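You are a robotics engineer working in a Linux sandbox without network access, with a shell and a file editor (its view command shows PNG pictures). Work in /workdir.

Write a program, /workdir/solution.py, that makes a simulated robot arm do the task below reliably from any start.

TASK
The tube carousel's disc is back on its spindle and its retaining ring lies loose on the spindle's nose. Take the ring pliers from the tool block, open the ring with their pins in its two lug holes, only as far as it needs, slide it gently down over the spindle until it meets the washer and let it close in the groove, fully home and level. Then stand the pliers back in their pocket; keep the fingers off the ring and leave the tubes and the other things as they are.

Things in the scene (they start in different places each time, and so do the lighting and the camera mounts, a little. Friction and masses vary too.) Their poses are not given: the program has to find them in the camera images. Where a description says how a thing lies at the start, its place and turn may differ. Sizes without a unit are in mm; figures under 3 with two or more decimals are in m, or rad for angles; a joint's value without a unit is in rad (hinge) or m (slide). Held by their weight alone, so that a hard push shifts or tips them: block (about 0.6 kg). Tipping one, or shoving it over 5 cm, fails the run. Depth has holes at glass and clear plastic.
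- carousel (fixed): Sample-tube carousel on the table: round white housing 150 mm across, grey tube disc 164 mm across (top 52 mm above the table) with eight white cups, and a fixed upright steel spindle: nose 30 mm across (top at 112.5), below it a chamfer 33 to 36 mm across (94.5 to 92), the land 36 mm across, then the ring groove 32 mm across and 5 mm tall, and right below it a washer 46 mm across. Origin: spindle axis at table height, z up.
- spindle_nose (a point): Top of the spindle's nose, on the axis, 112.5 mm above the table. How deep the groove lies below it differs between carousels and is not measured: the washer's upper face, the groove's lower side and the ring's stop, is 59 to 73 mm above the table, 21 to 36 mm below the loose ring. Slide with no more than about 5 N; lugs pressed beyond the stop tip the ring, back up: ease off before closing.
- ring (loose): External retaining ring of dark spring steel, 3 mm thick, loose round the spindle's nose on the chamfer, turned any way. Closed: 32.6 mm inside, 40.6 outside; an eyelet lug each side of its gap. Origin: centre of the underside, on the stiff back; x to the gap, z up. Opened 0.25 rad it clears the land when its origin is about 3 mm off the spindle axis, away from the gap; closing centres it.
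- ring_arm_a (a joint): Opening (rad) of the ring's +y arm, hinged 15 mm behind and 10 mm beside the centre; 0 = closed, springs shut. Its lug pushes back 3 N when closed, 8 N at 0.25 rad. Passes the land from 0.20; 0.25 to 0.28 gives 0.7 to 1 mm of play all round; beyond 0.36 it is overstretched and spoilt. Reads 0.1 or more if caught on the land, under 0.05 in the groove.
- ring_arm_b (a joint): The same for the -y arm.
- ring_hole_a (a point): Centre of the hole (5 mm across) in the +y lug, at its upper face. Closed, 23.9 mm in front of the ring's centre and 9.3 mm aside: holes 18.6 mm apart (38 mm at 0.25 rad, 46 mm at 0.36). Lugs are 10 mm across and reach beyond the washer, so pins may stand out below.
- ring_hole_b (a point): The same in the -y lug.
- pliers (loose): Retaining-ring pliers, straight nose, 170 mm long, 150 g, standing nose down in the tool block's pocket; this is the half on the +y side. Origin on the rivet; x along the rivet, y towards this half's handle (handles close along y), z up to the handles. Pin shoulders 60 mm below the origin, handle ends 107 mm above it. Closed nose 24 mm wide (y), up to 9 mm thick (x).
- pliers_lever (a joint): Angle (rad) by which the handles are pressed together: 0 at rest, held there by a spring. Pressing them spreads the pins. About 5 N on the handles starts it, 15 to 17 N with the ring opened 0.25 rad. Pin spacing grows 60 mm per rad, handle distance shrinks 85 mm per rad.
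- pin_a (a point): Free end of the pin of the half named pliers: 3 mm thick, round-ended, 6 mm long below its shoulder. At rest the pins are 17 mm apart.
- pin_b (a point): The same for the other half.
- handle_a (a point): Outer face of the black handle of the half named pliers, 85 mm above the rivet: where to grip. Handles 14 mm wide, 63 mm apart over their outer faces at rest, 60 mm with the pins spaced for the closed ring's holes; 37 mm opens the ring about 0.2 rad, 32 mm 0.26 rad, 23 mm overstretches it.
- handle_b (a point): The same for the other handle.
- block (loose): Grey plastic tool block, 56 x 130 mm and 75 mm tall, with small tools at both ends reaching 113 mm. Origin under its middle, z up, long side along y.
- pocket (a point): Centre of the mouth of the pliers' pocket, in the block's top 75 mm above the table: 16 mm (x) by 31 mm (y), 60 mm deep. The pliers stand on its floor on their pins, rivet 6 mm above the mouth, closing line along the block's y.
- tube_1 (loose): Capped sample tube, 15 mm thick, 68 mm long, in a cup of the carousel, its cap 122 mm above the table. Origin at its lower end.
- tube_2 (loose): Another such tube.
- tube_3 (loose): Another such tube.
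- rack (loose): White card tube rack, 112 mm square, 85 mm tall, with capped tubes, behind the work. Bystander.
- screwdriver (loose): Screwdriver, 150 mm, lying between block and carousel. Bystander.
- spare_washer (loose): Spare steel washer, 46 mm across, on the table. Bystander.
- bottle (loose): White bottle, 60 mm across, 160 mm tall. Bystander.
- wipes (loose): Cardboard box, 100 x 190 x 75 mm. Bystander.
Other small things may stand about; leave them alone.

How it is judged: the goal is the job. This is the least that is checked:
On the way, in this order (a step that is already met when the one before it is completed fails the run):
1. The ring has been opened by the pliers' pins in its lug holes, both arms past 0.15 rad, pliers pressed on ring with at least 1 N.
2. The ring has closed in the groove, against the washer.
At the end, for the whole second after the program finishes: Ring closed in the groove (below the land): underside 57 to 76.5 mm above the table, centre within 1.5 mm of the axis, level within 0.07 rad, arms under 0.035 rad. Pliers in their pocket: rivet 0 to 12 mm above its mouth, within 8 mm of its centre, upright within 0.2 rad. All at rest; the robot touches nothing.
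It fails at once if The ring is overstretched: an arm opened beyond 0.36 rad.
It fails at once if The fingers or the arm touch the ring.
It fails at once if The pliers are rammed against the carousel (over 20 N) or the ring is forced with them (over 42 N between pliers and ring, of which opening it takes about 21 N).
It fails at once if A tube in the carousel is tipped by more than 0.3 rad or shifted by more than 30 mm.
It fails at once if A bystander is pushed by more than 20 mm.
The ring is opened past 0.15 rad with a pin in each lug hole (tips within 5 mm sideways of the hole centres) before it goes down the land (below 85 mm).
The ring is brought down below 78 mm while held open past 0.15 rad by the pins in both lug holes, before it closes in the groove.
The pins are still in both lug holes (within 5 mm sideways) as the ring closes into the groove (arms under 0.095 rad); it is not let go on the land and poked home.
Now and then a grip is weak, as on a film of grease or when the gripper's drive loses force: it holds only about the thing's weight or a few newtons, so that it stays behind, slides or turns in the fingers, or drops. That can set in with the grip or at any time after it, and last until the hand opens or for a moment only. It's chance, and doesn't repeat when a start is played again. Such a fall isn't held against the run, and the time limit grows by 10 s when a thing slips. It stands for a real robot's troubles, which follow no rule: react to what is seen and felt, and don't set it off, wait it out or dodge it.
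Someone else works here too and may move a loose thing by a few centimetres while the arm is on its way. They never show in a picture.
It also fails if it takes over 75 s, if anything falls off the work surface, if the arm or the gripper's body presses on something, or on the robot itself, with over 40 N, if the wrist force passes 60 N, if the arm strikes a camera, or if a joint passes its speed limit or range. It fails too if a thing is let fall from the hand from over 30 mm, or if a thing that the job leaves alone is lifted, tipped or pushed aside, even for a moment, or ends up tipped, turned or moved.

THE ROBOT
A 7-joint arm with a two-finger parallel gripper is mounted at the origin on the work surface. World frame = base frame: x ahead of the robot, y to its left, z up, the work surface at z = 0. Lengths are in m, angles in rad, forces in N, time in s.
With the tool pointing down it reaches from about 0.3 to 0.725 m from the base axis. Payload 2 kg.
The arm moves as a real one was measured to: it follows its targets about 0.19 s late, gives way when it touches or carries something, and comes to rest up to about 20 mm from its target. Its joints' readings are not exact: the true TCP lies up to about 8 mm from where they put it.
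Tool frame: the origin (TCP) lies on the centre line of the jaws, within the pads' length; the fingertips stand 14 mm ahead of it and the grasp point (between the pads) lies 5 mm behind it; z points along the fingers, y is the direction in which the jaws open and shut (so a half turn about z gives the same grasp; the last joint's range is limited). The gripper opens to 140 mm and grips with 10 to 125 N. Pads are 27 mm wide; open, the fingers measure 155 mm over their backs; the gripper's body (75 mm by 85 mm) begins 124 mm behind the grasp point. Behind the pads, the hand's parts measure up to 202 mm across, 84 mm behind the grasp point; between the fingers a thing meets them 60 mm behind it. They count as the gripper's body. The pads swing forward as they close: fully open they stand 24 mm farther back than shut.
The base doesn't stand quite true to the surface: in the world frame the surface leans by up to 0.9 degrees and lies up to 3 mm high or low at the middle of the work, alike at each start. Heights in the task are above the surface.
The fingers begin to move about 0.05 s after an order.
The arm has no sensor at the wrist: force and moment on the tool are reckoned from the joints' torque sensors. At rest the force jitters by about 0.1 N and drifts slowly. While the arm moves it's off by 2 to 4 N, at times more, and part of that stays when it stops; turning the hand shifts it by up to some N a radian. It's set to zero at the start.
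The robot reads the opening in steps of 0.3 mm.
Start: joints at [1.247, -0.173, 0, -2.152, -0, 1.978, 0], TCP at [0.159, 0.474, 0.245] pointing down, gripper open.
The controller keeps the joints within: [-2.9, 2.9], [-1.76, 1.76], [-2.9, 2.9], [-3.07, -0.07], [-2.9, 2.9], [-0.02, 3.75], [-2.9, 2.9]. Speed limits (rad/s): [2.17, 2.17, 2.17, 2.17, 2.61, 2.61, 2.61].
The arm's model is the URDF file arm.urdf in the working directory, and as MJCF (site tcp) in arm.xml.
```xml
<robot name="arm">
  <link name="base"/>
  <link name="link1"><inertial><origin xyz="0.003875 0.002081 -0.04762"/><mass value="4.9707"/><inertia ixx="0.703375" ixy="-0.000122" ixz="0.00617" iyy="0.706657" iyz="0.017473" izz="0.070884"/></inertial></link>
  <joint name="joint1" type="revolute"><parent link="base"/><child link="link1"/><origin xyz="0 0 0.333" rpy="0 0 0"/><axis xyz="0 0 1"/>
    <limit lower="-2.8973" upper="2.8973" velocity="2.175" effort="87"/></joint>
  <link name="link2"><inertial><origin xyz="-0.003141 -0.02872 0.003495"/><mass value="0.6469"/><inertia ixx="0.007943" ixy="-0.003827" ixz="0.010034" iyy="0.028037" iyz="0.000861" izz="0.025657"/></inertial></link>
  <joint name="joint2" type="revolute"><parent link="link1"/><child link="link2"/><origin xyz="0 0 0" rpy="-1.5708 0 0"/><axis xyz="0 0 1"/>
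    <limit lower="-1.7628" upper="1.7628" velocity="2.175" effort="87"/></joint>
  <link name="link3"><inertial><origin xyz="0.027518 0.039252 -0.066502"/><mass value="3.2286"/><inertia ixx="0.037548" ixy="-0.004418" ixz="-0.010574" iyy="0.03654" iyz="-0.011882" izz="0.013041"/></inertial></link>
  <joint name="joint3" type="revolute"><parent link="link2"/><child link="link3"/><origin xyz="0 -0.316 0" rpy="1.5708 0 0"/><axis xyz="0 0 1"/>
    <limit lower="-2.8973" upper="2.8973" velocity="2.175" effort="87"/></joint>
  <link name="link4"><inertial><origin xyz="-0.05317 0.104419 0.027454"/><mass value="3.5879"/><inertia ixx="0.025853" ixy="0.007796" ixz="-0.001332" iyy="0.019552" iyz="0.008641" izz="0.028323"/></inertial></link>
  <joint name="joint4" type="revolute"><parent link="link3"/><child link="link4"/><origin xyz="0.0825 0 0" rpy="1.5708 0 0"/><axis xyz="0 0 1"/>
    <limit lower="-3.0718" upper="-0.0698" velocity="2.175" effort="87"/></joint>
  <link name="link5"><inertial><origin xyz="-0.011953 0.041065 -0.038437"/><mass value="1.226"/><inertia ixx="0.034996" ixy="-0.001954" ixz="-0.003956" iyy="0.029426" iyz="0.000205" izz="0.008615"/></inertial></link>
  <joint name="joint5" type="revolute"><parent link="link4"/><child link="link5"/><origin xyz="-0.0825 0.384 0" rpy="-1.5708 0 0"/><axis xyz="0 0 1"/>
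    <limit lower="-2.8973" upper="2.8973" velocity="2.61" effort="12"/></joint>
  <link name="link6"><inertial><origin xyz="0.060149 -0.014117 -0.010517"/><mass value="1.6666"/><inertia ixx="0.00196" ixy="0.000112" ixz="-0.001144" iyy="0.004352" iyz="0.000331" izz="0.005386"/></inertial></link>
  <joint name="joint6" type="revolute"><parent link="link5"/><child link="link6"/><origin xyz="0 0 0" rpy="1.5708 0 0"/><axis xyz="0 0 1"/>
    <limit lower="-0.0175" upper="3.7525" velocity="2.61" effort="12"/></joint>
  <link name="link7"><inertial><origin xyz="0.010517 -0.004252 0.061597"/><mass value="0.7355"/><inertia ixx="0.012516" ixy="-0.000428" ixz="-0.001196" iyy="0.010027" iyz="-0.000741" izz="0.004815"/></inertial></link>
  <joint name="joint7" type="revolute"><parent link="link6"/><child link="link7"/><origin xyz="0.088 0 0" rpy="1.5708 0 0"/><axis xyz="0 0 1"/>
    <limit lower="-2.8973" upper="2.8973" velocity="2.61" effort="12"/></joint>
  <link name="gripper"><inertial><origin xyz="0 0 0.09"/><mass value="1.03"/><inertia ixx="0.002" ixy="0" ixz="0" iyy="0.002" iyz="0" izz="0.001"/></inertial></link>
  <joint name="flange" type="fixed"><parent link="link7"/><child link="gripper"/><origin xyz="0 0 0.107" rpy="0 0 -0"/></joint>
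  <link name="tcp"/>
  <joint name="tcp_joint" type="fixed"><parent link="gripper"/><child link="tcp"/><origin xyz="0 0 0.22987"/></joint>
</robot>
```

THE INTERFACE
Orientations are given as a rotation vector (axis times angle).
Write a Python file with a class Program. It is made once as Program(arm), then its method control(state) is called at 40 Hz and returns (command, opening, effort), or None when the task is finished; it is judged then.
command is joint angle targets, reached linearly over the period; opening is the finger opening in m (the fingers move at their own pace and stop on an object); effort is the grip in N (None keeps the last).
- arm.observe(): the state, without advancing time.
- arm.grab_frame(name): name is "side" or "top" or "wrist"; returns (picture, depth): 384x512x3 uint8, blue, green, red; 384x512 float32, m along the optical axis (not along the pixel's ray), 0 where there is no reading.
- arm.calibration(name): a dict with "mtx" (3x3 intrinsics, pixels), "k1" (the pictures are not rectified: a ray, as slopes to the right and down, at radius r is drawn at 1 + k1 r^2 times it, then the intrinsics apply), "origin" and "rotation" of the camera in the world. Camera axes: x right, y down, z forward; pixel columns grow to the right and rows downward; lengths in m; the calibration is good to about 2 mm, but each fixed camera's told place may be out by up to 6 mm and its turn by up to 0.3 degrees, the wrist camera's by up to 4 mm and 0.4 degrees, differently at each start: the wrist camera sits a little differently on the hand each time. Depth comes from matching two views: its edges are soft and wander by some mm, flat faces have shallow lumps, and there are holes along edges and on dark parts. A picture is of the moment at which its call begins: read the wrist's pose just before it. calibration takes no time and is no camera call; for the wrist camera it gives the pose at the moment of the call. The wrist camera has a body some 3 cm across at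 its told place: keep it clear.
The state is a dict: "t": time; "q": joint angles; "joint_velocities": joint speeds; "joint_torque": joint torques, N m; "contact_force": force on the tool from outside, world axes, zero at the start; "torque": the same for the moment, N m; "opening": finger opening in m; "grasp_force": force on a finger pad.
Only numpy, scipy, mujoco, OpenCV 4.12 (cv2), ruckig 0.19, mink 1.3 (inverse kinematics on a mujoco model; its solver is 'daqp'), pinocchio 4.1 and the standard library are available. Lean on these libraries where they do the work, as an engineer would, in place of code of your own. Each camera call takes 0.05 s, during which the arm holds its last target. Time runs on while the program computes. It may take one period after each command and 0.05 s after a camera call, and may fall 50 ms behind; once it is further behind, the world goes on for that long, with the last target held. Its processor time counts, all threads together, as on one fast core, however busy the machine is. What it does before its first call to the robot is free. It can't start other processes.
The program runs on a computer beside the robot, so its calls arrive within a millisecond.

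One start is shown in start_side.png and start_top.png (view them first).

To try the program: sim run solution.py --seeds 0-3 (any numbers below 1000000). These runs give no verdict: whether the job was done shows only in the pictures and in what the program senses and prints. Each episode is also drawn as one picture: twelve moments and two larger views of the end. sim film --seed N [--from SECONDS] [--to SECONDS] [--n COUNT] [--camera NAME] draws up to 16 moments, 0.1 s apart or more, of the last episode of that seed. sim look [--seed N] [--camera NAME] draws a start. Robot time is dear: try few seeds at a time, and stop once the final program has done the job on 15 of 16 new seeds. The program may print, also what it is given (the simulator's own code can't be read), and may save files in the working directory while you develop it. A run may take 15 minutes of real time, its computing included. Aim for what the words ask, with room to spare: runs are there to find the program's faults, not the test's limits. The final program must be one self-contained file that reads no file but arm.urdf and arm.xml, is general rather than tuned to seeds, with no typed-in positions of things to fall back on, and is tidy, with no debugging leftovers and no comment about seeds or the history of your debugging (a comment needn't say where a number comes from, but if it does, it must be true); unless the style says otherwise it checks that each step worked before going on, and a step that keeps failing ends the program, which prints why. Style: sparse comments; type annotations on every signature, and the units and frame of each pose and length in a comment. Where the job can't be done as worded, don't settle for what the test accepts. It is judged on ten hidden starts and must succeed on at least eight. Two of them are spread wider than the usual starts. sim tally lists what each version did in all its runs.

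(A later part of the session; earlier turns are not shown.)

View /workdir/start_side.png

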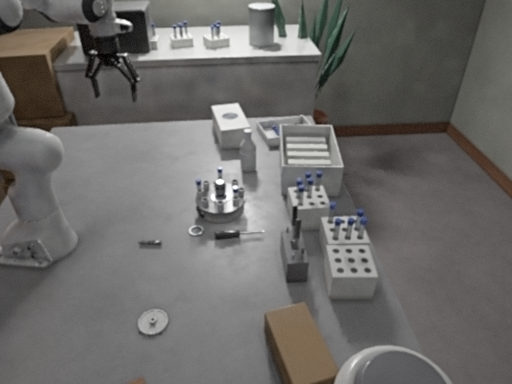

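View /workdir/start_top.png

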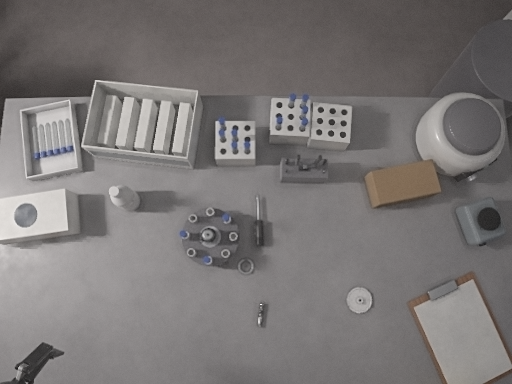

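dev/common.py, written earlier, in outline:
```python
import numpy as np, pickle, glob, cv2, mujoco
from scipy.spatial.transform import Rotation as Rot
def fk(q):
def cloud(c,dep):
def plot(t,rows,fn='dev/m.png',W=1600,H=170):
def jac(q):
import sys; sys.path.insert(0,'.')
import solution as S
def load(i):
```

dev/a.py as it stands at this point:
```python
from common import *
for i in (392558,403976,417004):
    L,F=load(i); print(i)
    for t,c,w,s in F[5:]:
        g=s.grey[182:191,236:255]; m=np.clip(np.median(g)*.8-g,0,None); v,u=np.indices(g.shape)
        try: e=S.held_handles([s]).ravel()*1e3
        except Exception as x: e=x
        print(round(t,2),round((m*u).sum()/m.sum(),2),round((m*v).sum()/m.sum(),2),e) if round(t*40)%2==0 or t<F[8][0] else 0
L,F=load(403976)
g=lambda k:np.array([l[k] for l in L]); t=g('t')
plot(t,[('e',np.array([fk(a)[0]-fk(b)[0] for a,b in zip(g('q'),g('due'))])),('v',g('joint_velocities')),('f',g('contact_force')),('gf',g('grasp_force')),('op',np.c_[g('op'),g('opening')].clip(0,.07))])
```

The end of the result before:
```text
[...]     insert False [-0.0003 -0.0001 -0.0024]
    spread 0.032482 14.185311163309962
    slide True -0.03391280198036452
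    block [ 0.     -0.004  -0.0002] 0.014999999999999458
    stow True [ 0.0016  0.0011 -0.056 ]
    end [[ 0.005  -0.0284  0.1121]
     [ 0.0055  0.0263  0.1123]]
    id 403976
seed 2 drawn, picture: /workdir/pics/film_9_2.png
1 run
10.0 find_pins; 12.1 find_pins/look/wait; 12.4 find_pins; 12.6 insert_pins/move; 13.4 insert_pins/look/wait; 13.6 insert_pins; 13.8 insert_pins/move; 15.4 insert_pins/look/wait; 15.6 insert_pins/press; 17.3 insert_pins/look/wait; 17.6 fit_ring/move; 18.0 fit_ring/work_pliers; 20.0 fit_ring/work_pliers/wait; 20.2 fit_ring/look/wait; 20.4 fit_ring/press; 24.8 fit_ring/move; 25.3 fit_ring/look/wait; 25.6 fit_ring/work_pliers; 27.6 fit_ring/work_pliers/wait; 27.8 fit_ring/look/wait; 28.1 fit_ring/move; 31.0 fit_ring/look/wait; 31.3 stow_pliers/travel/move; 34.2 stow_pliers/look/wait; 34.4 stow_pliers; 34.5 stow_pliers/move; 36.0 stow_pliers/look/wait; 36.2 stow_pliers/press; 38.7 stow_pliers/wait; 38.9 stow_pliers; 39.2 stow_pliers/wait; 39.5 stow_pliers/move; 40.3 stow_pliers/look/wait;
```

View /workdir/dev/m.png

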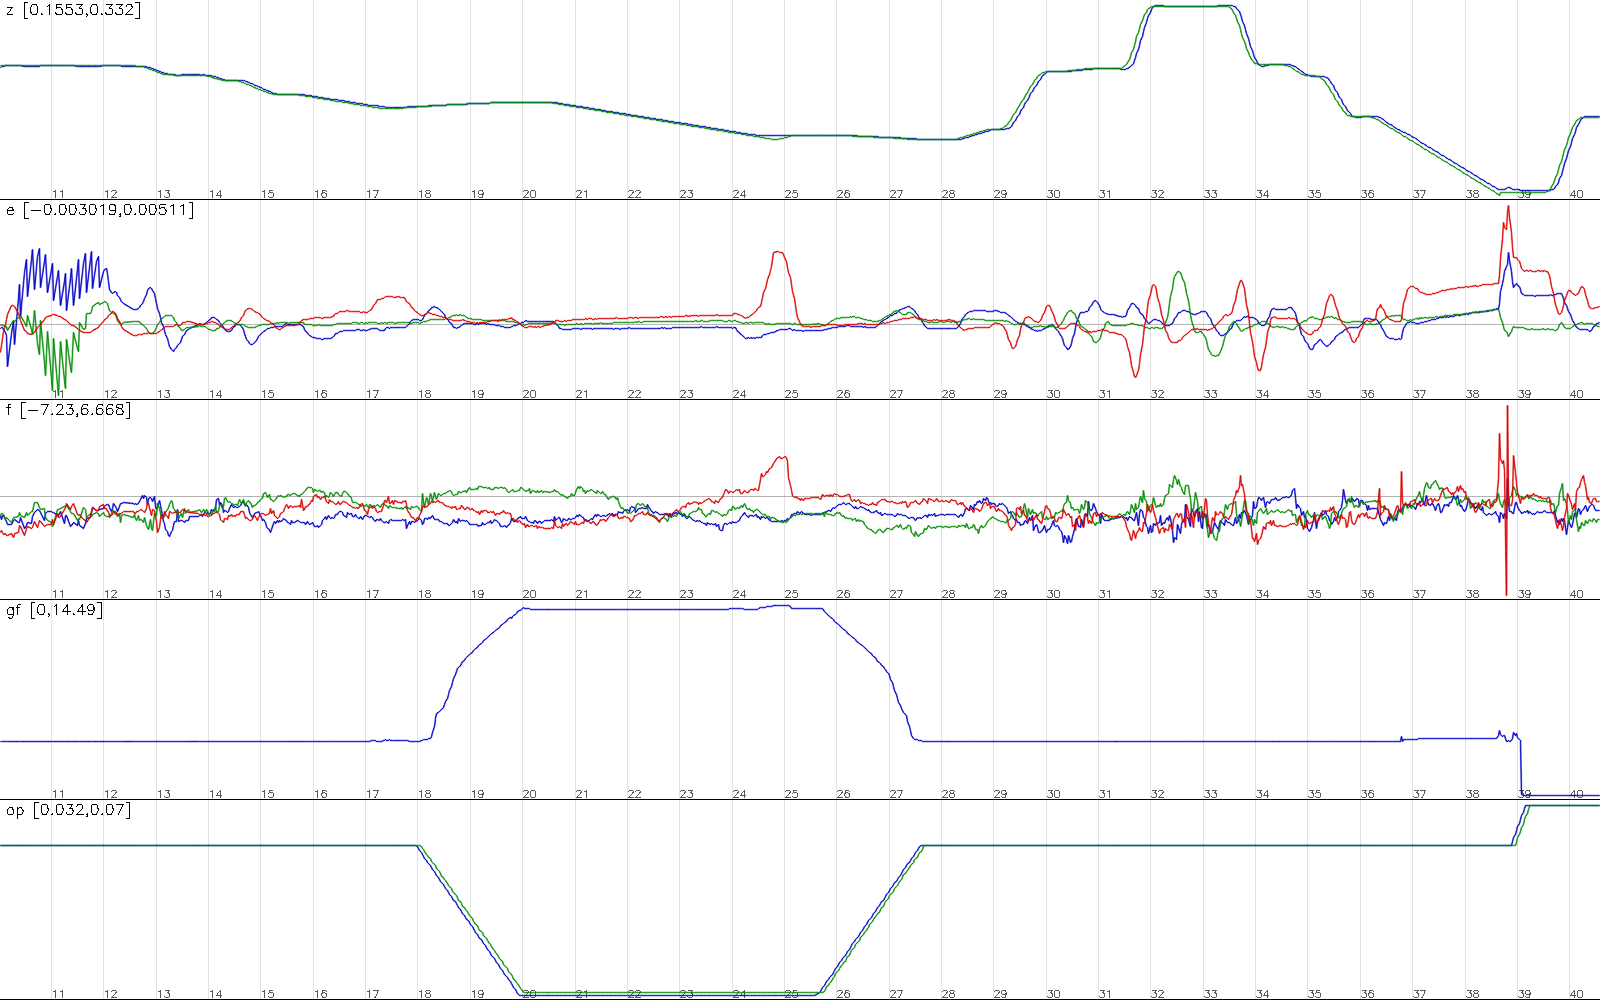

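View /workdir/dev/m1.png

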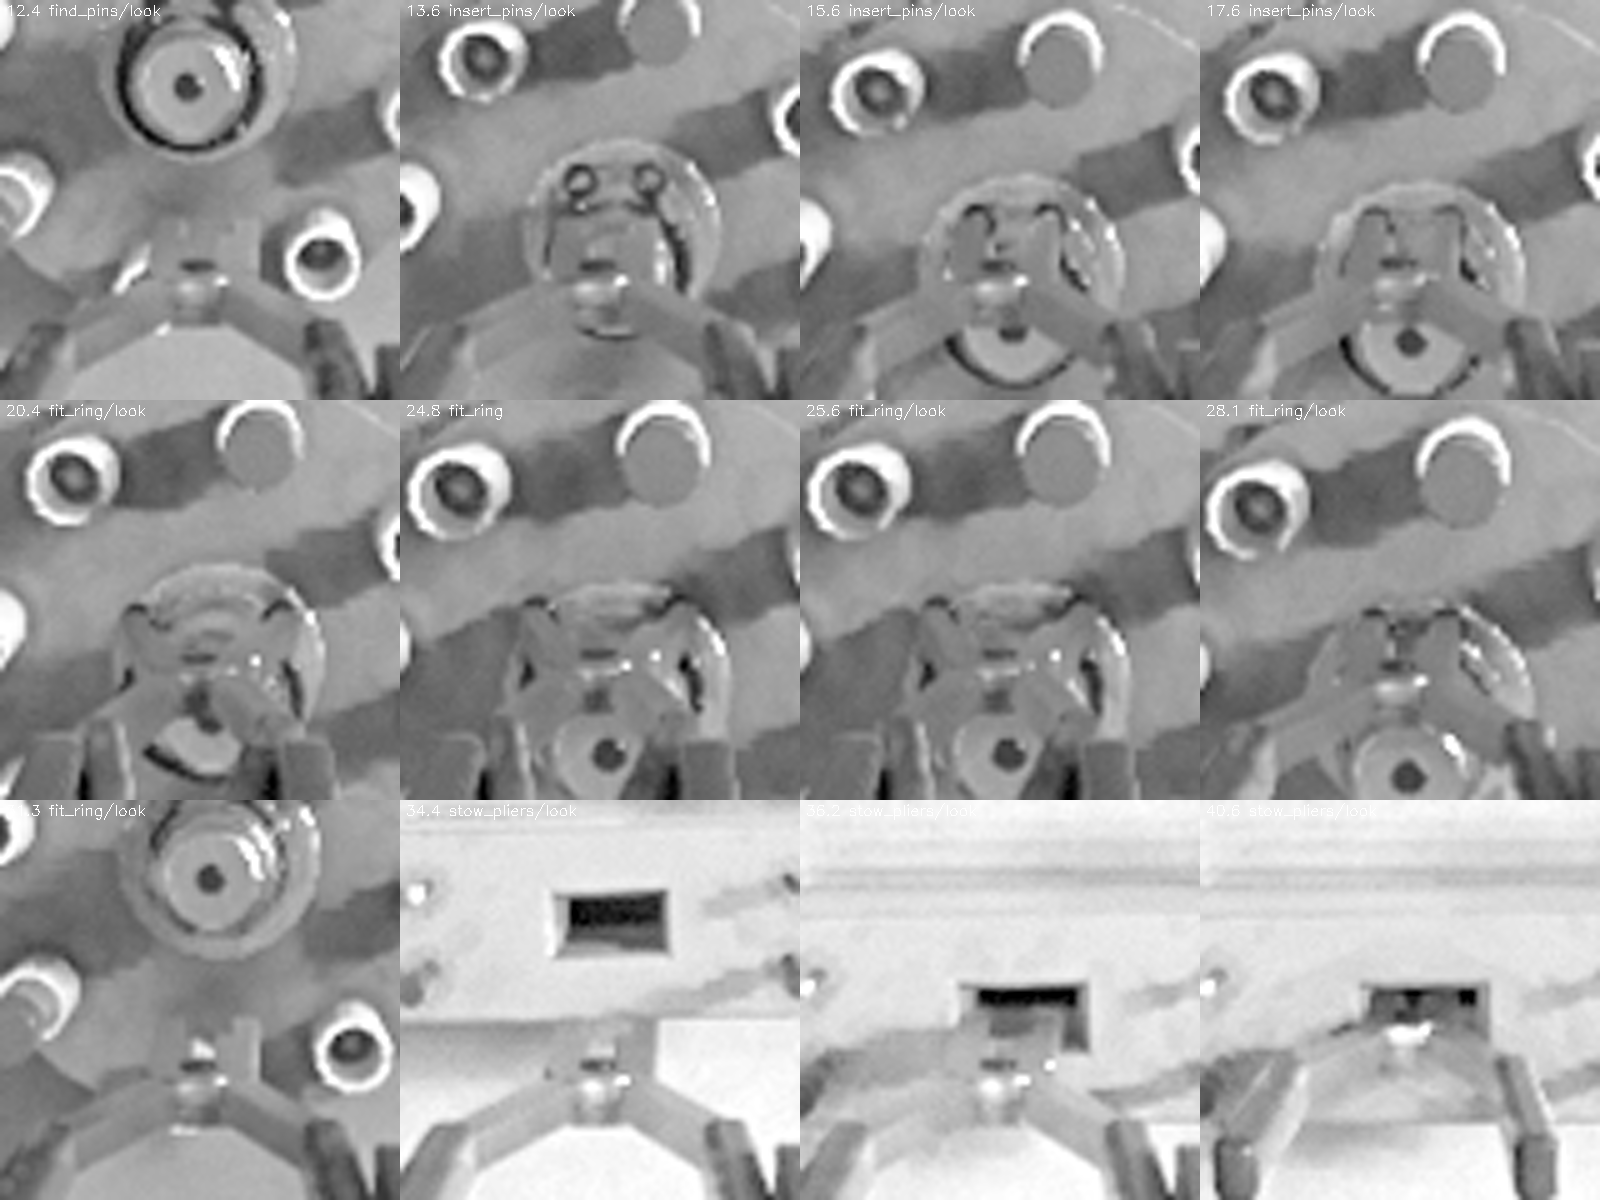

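```bash
cd /workdir; cat > dev/a.py <<'E'
from common import *
L,F=load(403976)
def at(t): return min(F,key=lambda f:abs(f[0]-t))[3]
def ortho(s,c,yaw,half,step):
    g=S.grid(half,step)@Rot.from_euler('z',yaw).as_matrix().T; G,B=s.sample(c+g); return G,B
def lines(I,n,sp):
    I=cv2.cvtColor(I,cv2.COLOR_GRAY2BGR); h=I.shape[0]//2
    for k in range(-n,n+1): 
        u=int(h+k*sp); I[u,::3]=(0,0,255) if k==0 else (0,200,0); I[::3,u]=(0,0,255) if k==0 else (0,200,0)
    return I
o=[]
nose=np.array([.487,.0917,.1134]); yaw=2.6-np.pi
for t,h in((20.4,-.0155),(24.8,-.047),(31.3,-.047)):
    s=at(t); G,B=ortho(s,nose+[-.0155*h*1,.004*h,h],yaw,.036,.00012); o.append(lines(zoom(G**.7,1),3,10/.12))
o2=[]
for t in (3.8,34.4):
    s=at(t); m_,y=S.locate_block(s,np.array([.478,-.155,.0775]),-.47); print(m_,y); G,B=ortho(s,m_,y,.075,.00025); o2.append(lines(zoom(G,1),7,40))
o2.append(lines(zoom(B,1,-.02,.08),7,40))
cv2.imwrite('dev/m1.png',np.vstack([np.hstack(o),np.hstack(o2)]))
L=[l for l in L if 23<l['t']<26.5 or 16.3<l['t']<17.9]
for l in L[::4]: print(round(l['t'],2),(fk(l['q'])[0]*1e3).round(1),((fk(l['q'])[0]-fk(l['due'])[0])*1e3).round(2),l['contact_force'].round(1),round(l['grasp_force'],2))
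E
python dev/a.py
```

View /workdir/dev/m1.png

```text
[ 0.479  -0.155   0.0748] -0.4550000000000005
[ 0.479  -0.159   0.0745] -0.4550000000000005
16.31 [463.4 103.8 244.7] [-0.61 -0.03  0.28] [-1.5  0.  -0.3] 4.05
16.41 [463.6 103.8 244. ] [-0.47 -0.    0.41] [-1.5  0.1 -0.6] 4.07
16.51 [463.8 103.9 243.4] [-0.29  0.03  0.56] [-1.1  0.1 -0.6] 4.08
16.61 [463.8 103.9 242.6] [-0.27  0.06  0.57] [-1.5  0.3 -0.4] 4.09
16.71 [463.8 103.9 241.8] [-0.26  0.04  0.56] [-1.2 -0.1 -0.7] 4.09
16.81 [463.8 103.9 240.9] [-0.25  0.08  0.54] [-1.4 -0.5 -0.9] 4.09
16.91 [463.8 103.9 240.1] [-0.26  0.07  0.51] [-1.5 -0.7 -0.6] 4.09
17.01 [463.9 103.9 239.3] [-0.25  0.08  0.53] [-1.4 -0.6 -1.1] 4.08
17.11 [463.9 103.9 238.6] [-0.19  0.08  0.65] [-1.5 -0.7 -0.8] 4.12
17.21 [464.  103.9 238.2] [-0.16  0.06  0.99] [-1.7 -0.6 -1.2] 4.09
17.31 [463.9 103.9 237.5] [-0.25  0.07  1.12] [-1.7 -0.6 -1.1] 4.11
17.41 [464.  103.9 237.1] [-0.15  0.05  1.19] [-1.9 -0.7 -0.5] 4.18
17.51 [464.  103.9 237.1] [-0.14  0.08  1.18] [-1.8 -0.8 -0.3] 4.19
17.66 [464.  103.9 237.1] [-0.15  0.08  1.17] [-1.8 -0.9 -0.5] 4.19
17.76 [464.  103.9 237. ] [-0.14  0.08  1.06] [-1.7 -0.7 -0.3] 4.19
17.86 [464.2 103.9 237.4] [0.11 0.05 0.82] [-2.1 -1.  -1.4] 4.06
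23.06 [467.7 101.8 221.9] [-0.14  0.13  0.34] [-1.5 -1.3 -0.7] 14.18
23.16 [467.8 101.8 221.1] [-0.14  0.13  0.35] [-1.6 -1.5 -0.5] 14.18
23.26 [467.8 101.8 220.3] [-0.12  0.14  0.38] [-1.8 -1.1 -0.5] 14.18
23.36 [467.8 101.8 219.5] [-0.13  0.14  0.36] [-1.8 -0.8 -0.6] 14.18
23.46 [467.8 101.8 218.7] [-0.12  0.13  0.38] [-2.  -1.3 -0.4] 14.18
23.56 [467.8 101.8 217.9] [-0.12  0.13  0.38] [-2.  -1.3 -0.2] 14.18
23.66 [467.8 101.8 217.2] [-0.12  0.15  0.38] [-2.1 -1.2 -0.5] 14.18
23.76 [467.8 101.9 216.3] [-0.15  0.16  0.37] [-2.4 -1.3 -0.3] 14.18
23.86 [467.9 101.8 215.6] [-0.12  0.12  0.38] [-2.  -1.4  0.3] 14.18
23.96 [467.9 101.8 214.7] [-0.14  0.15  0.37] [-1.9 -1.   0.3] 14.2
24.06 [467.9 101.8 214. ] [-0.14  0.15  0.47] [-1.9 -1.   0.4] 14.21
24.16 [467.6 101.8 213.1] [-0.41  0.08  0.38] [-1.6 -0.8  0.2] 14.2
24.26 [467.4 101.7 212.2] [-0.59  0.07  0.27] [-1.3 -0.7  0.3] 14.13
24.36 [467.5 101.7 211.6] [-0.57  0.07  0.4 ] [-1.4 -1.   0.5] 14.16
24.46 [467.5 101.7 211. ] [-0.58  0.08  0.59] [-1.4 -1.   0.5] 14.18
24.56 [467.5 101.7 210.5] [-0.54  0.08  0.95] [-1.5 -1.3  1.7] 14.33
24.66 [467.7 101.7 210.5] [-0.42  0.04  1.73] [-1.6 -1.5  1.8] 14.35
24.76 [467.8 101.7 210.5] [-0.33  0.    2.5 ] [-1.9 -1.5  2.1] 14.42
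24.91 [467.9 101.7 210.3] [-0.23  0.04  3.1 ] [-1.8 -1.8  2.9] 14.49
25.01 [467.9 101.7 210.3] [-0.22  0.04  2.86] [-1.8 -1.9  2.9] 14.49
25.11 [467.9 101.7 210.6] [-0.18  0.03  2.01] [-1.5 -1.6  0.8] 14.38
25.21 [467.8 101.7 210.8] [-0.24  0.03  0.81] [-1.3 -1.4 -0.1] 14.23
25.31 [467.8 101.7 210.8] [-0.27 -0.01 -0.01] [-1.2 -1.3 -0.3] 14.23
25.41 [467.8 101.7 210.8] [-0.27  0.01 -0.1 ] [-1.3 -1.3 -0.2] 14.22
25.51 [467.8 101.7 210.8] [-0.28 -0.01 -0.11] [-1.4 -1.3 -0.1] 14.22
25.66 [467.8 101.7 210.8] [-0.27  0.02 -0.08] [-1.3 -1.3 -0.1] 14.22
25.76 [467.7 101.7 210.8] [-0.23 -0.03 -0.05] [-1.2 -1.5 -0. ] 14.0
25.86 [467.6 101.9 210.7] [-0.19  0.08 -0.01] [-1.1 -1.3 -0. ] 13.64
25.96 [467.4 102.2 210.6] [-0.13  0.21 -0.01] [-0.9 -1.4  0.2] 13.27
26.06 [467.2 102.4 210.5] [-0.11  0.27 -0.04] [-0.6 -1.2  0. ] 12.9
26.16 [467.1 102.5 210.4] [-0.07  0.3  -0.02] [-0.6 -1.6  0. ] 12.53
26.26 [466.9 102.7 210.3] [-0.07  0.33 -0.01] [-0.6 -1.6 -0.2] 12.18
26.36 [466.6 102.8 210.2] [-0.09  0.3  -0.  ] [-0.7 -1.6 -0.4] 11.83
26.46 [466.4 102.8 210. ] [-0.09  0.25  0.04] [-0.8 -1.8 -0.5] 11.48
```

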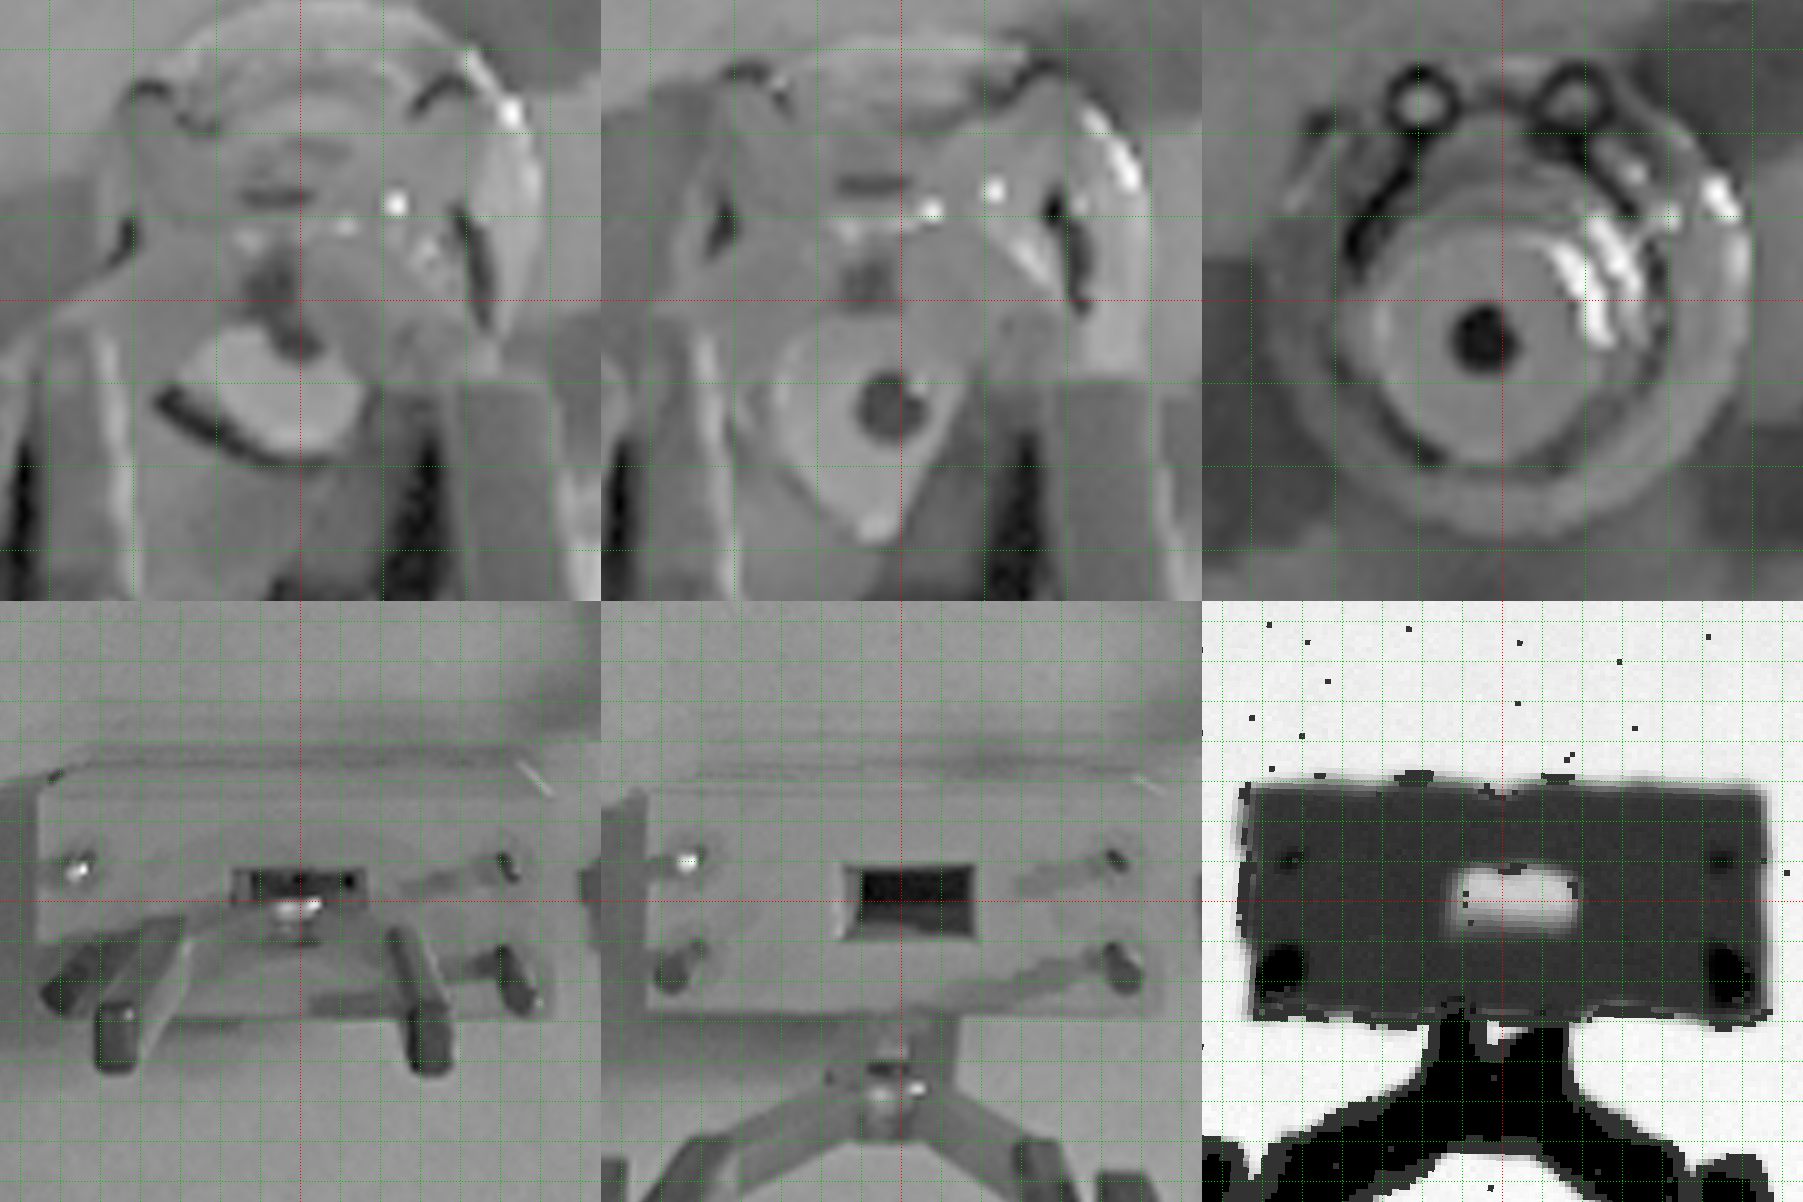

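```bash
cd /workdir; cat > dev/a.py <<'E'
from common import *
L,F=load(403976)
nose=np.array([.487,.0917,.1134]); yaw=2.6-np.pi; R=Rot.from_euler('z',yaw).as_matrix()
o=[]
for t,c,w,s in F:
    if 12.3<t<32:
        g=S.grid(.005,.0002)@R.T; G,B=s.sample(nose+g); m_=np.clip(np.percentile(G,80)*.6-G,0,None)
        d_=(g*m_[...,None]).sum((0,1))/(m_.sum()+1e-9)@R*1e3
        gg=s.grey[182:190,238:256]; mm=np.clip(np.median(gg)*.85-gg,0,None); v,u=np.indices(gg.shape)
        print(round(t,2),d_.round(2),m_.sum().round(),'tcp',((s.tcp-nose)@R*1e3).round(1))
        if any(abs(t-x)<.04 for x in (13.6,15.6,17.6,20.4,24.8,25.6,28.1,31.3)): o.append(zoom(s.grey[168:198,222:270]**.7,9))
while len(o)%4: o.append(o[0]*0)
cv2.imwrite('dev/m1.png',np.vstack([np.hstack(o[i:i+4]) for i in range(0,len(o),4)]))
E
python dev/a.py
```

View /workdir/dev/m1.png

```text
12.37 [0.05 0.01 0.  ] 24145.0 tcp [ 29.4   3.  161.7]
12.42 [0.05 0.02 0.  ] 25316.0 tcp [ 29.3   3.  161.6]
13.63 [-4.   -3.07  0.  ] 5925.0 tcp [-18.3  -1.7 153.6]
13.68 [-3.94 -3.18  0.  ] 5712.0 tcp [-18.2  -1.7 153.6]
13.73 [-3.97 -3.11  0.  ] 5948.0 tcp [-18.2  -1.7 153.5]
15.63 [0.87 0.38 0.  ] 10325.0 tcp [-26.1  -1.4 135.4]
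17.56 [-0.44  0.23  0.  ] 21844.0 tcp [-26.   -1.4 123.6]
20.41 [-1.36 -1.31  0.  ] 19145.0 tcp [-21.8  -1.3 127.9]
20.46 [-1.36 -1.34  0.  ] 19723.0 tcp [-21.8  -1.3 127.9]
24.78 [-1.2   0.68  0.  ] 25148.0 tcp [-21.6  -1.4  97. ]
25.58 [-1.17  0.74  0.  ] 23924.0 tcp [-21.6  -1.4  97.4]
28.08 [-1.18  0.87  0.  ] 23903.0 tcp [-25.6  -1.3  93.2]
31.28 [ 0.07 -0.33  0.  ] 22573.0 tcp [ 33.8  -2.8 159.1]
31.33 [ 0.13 -0.32  0.  ] 23166.0 tcp [ 33.7  -2.8 159.1]
```

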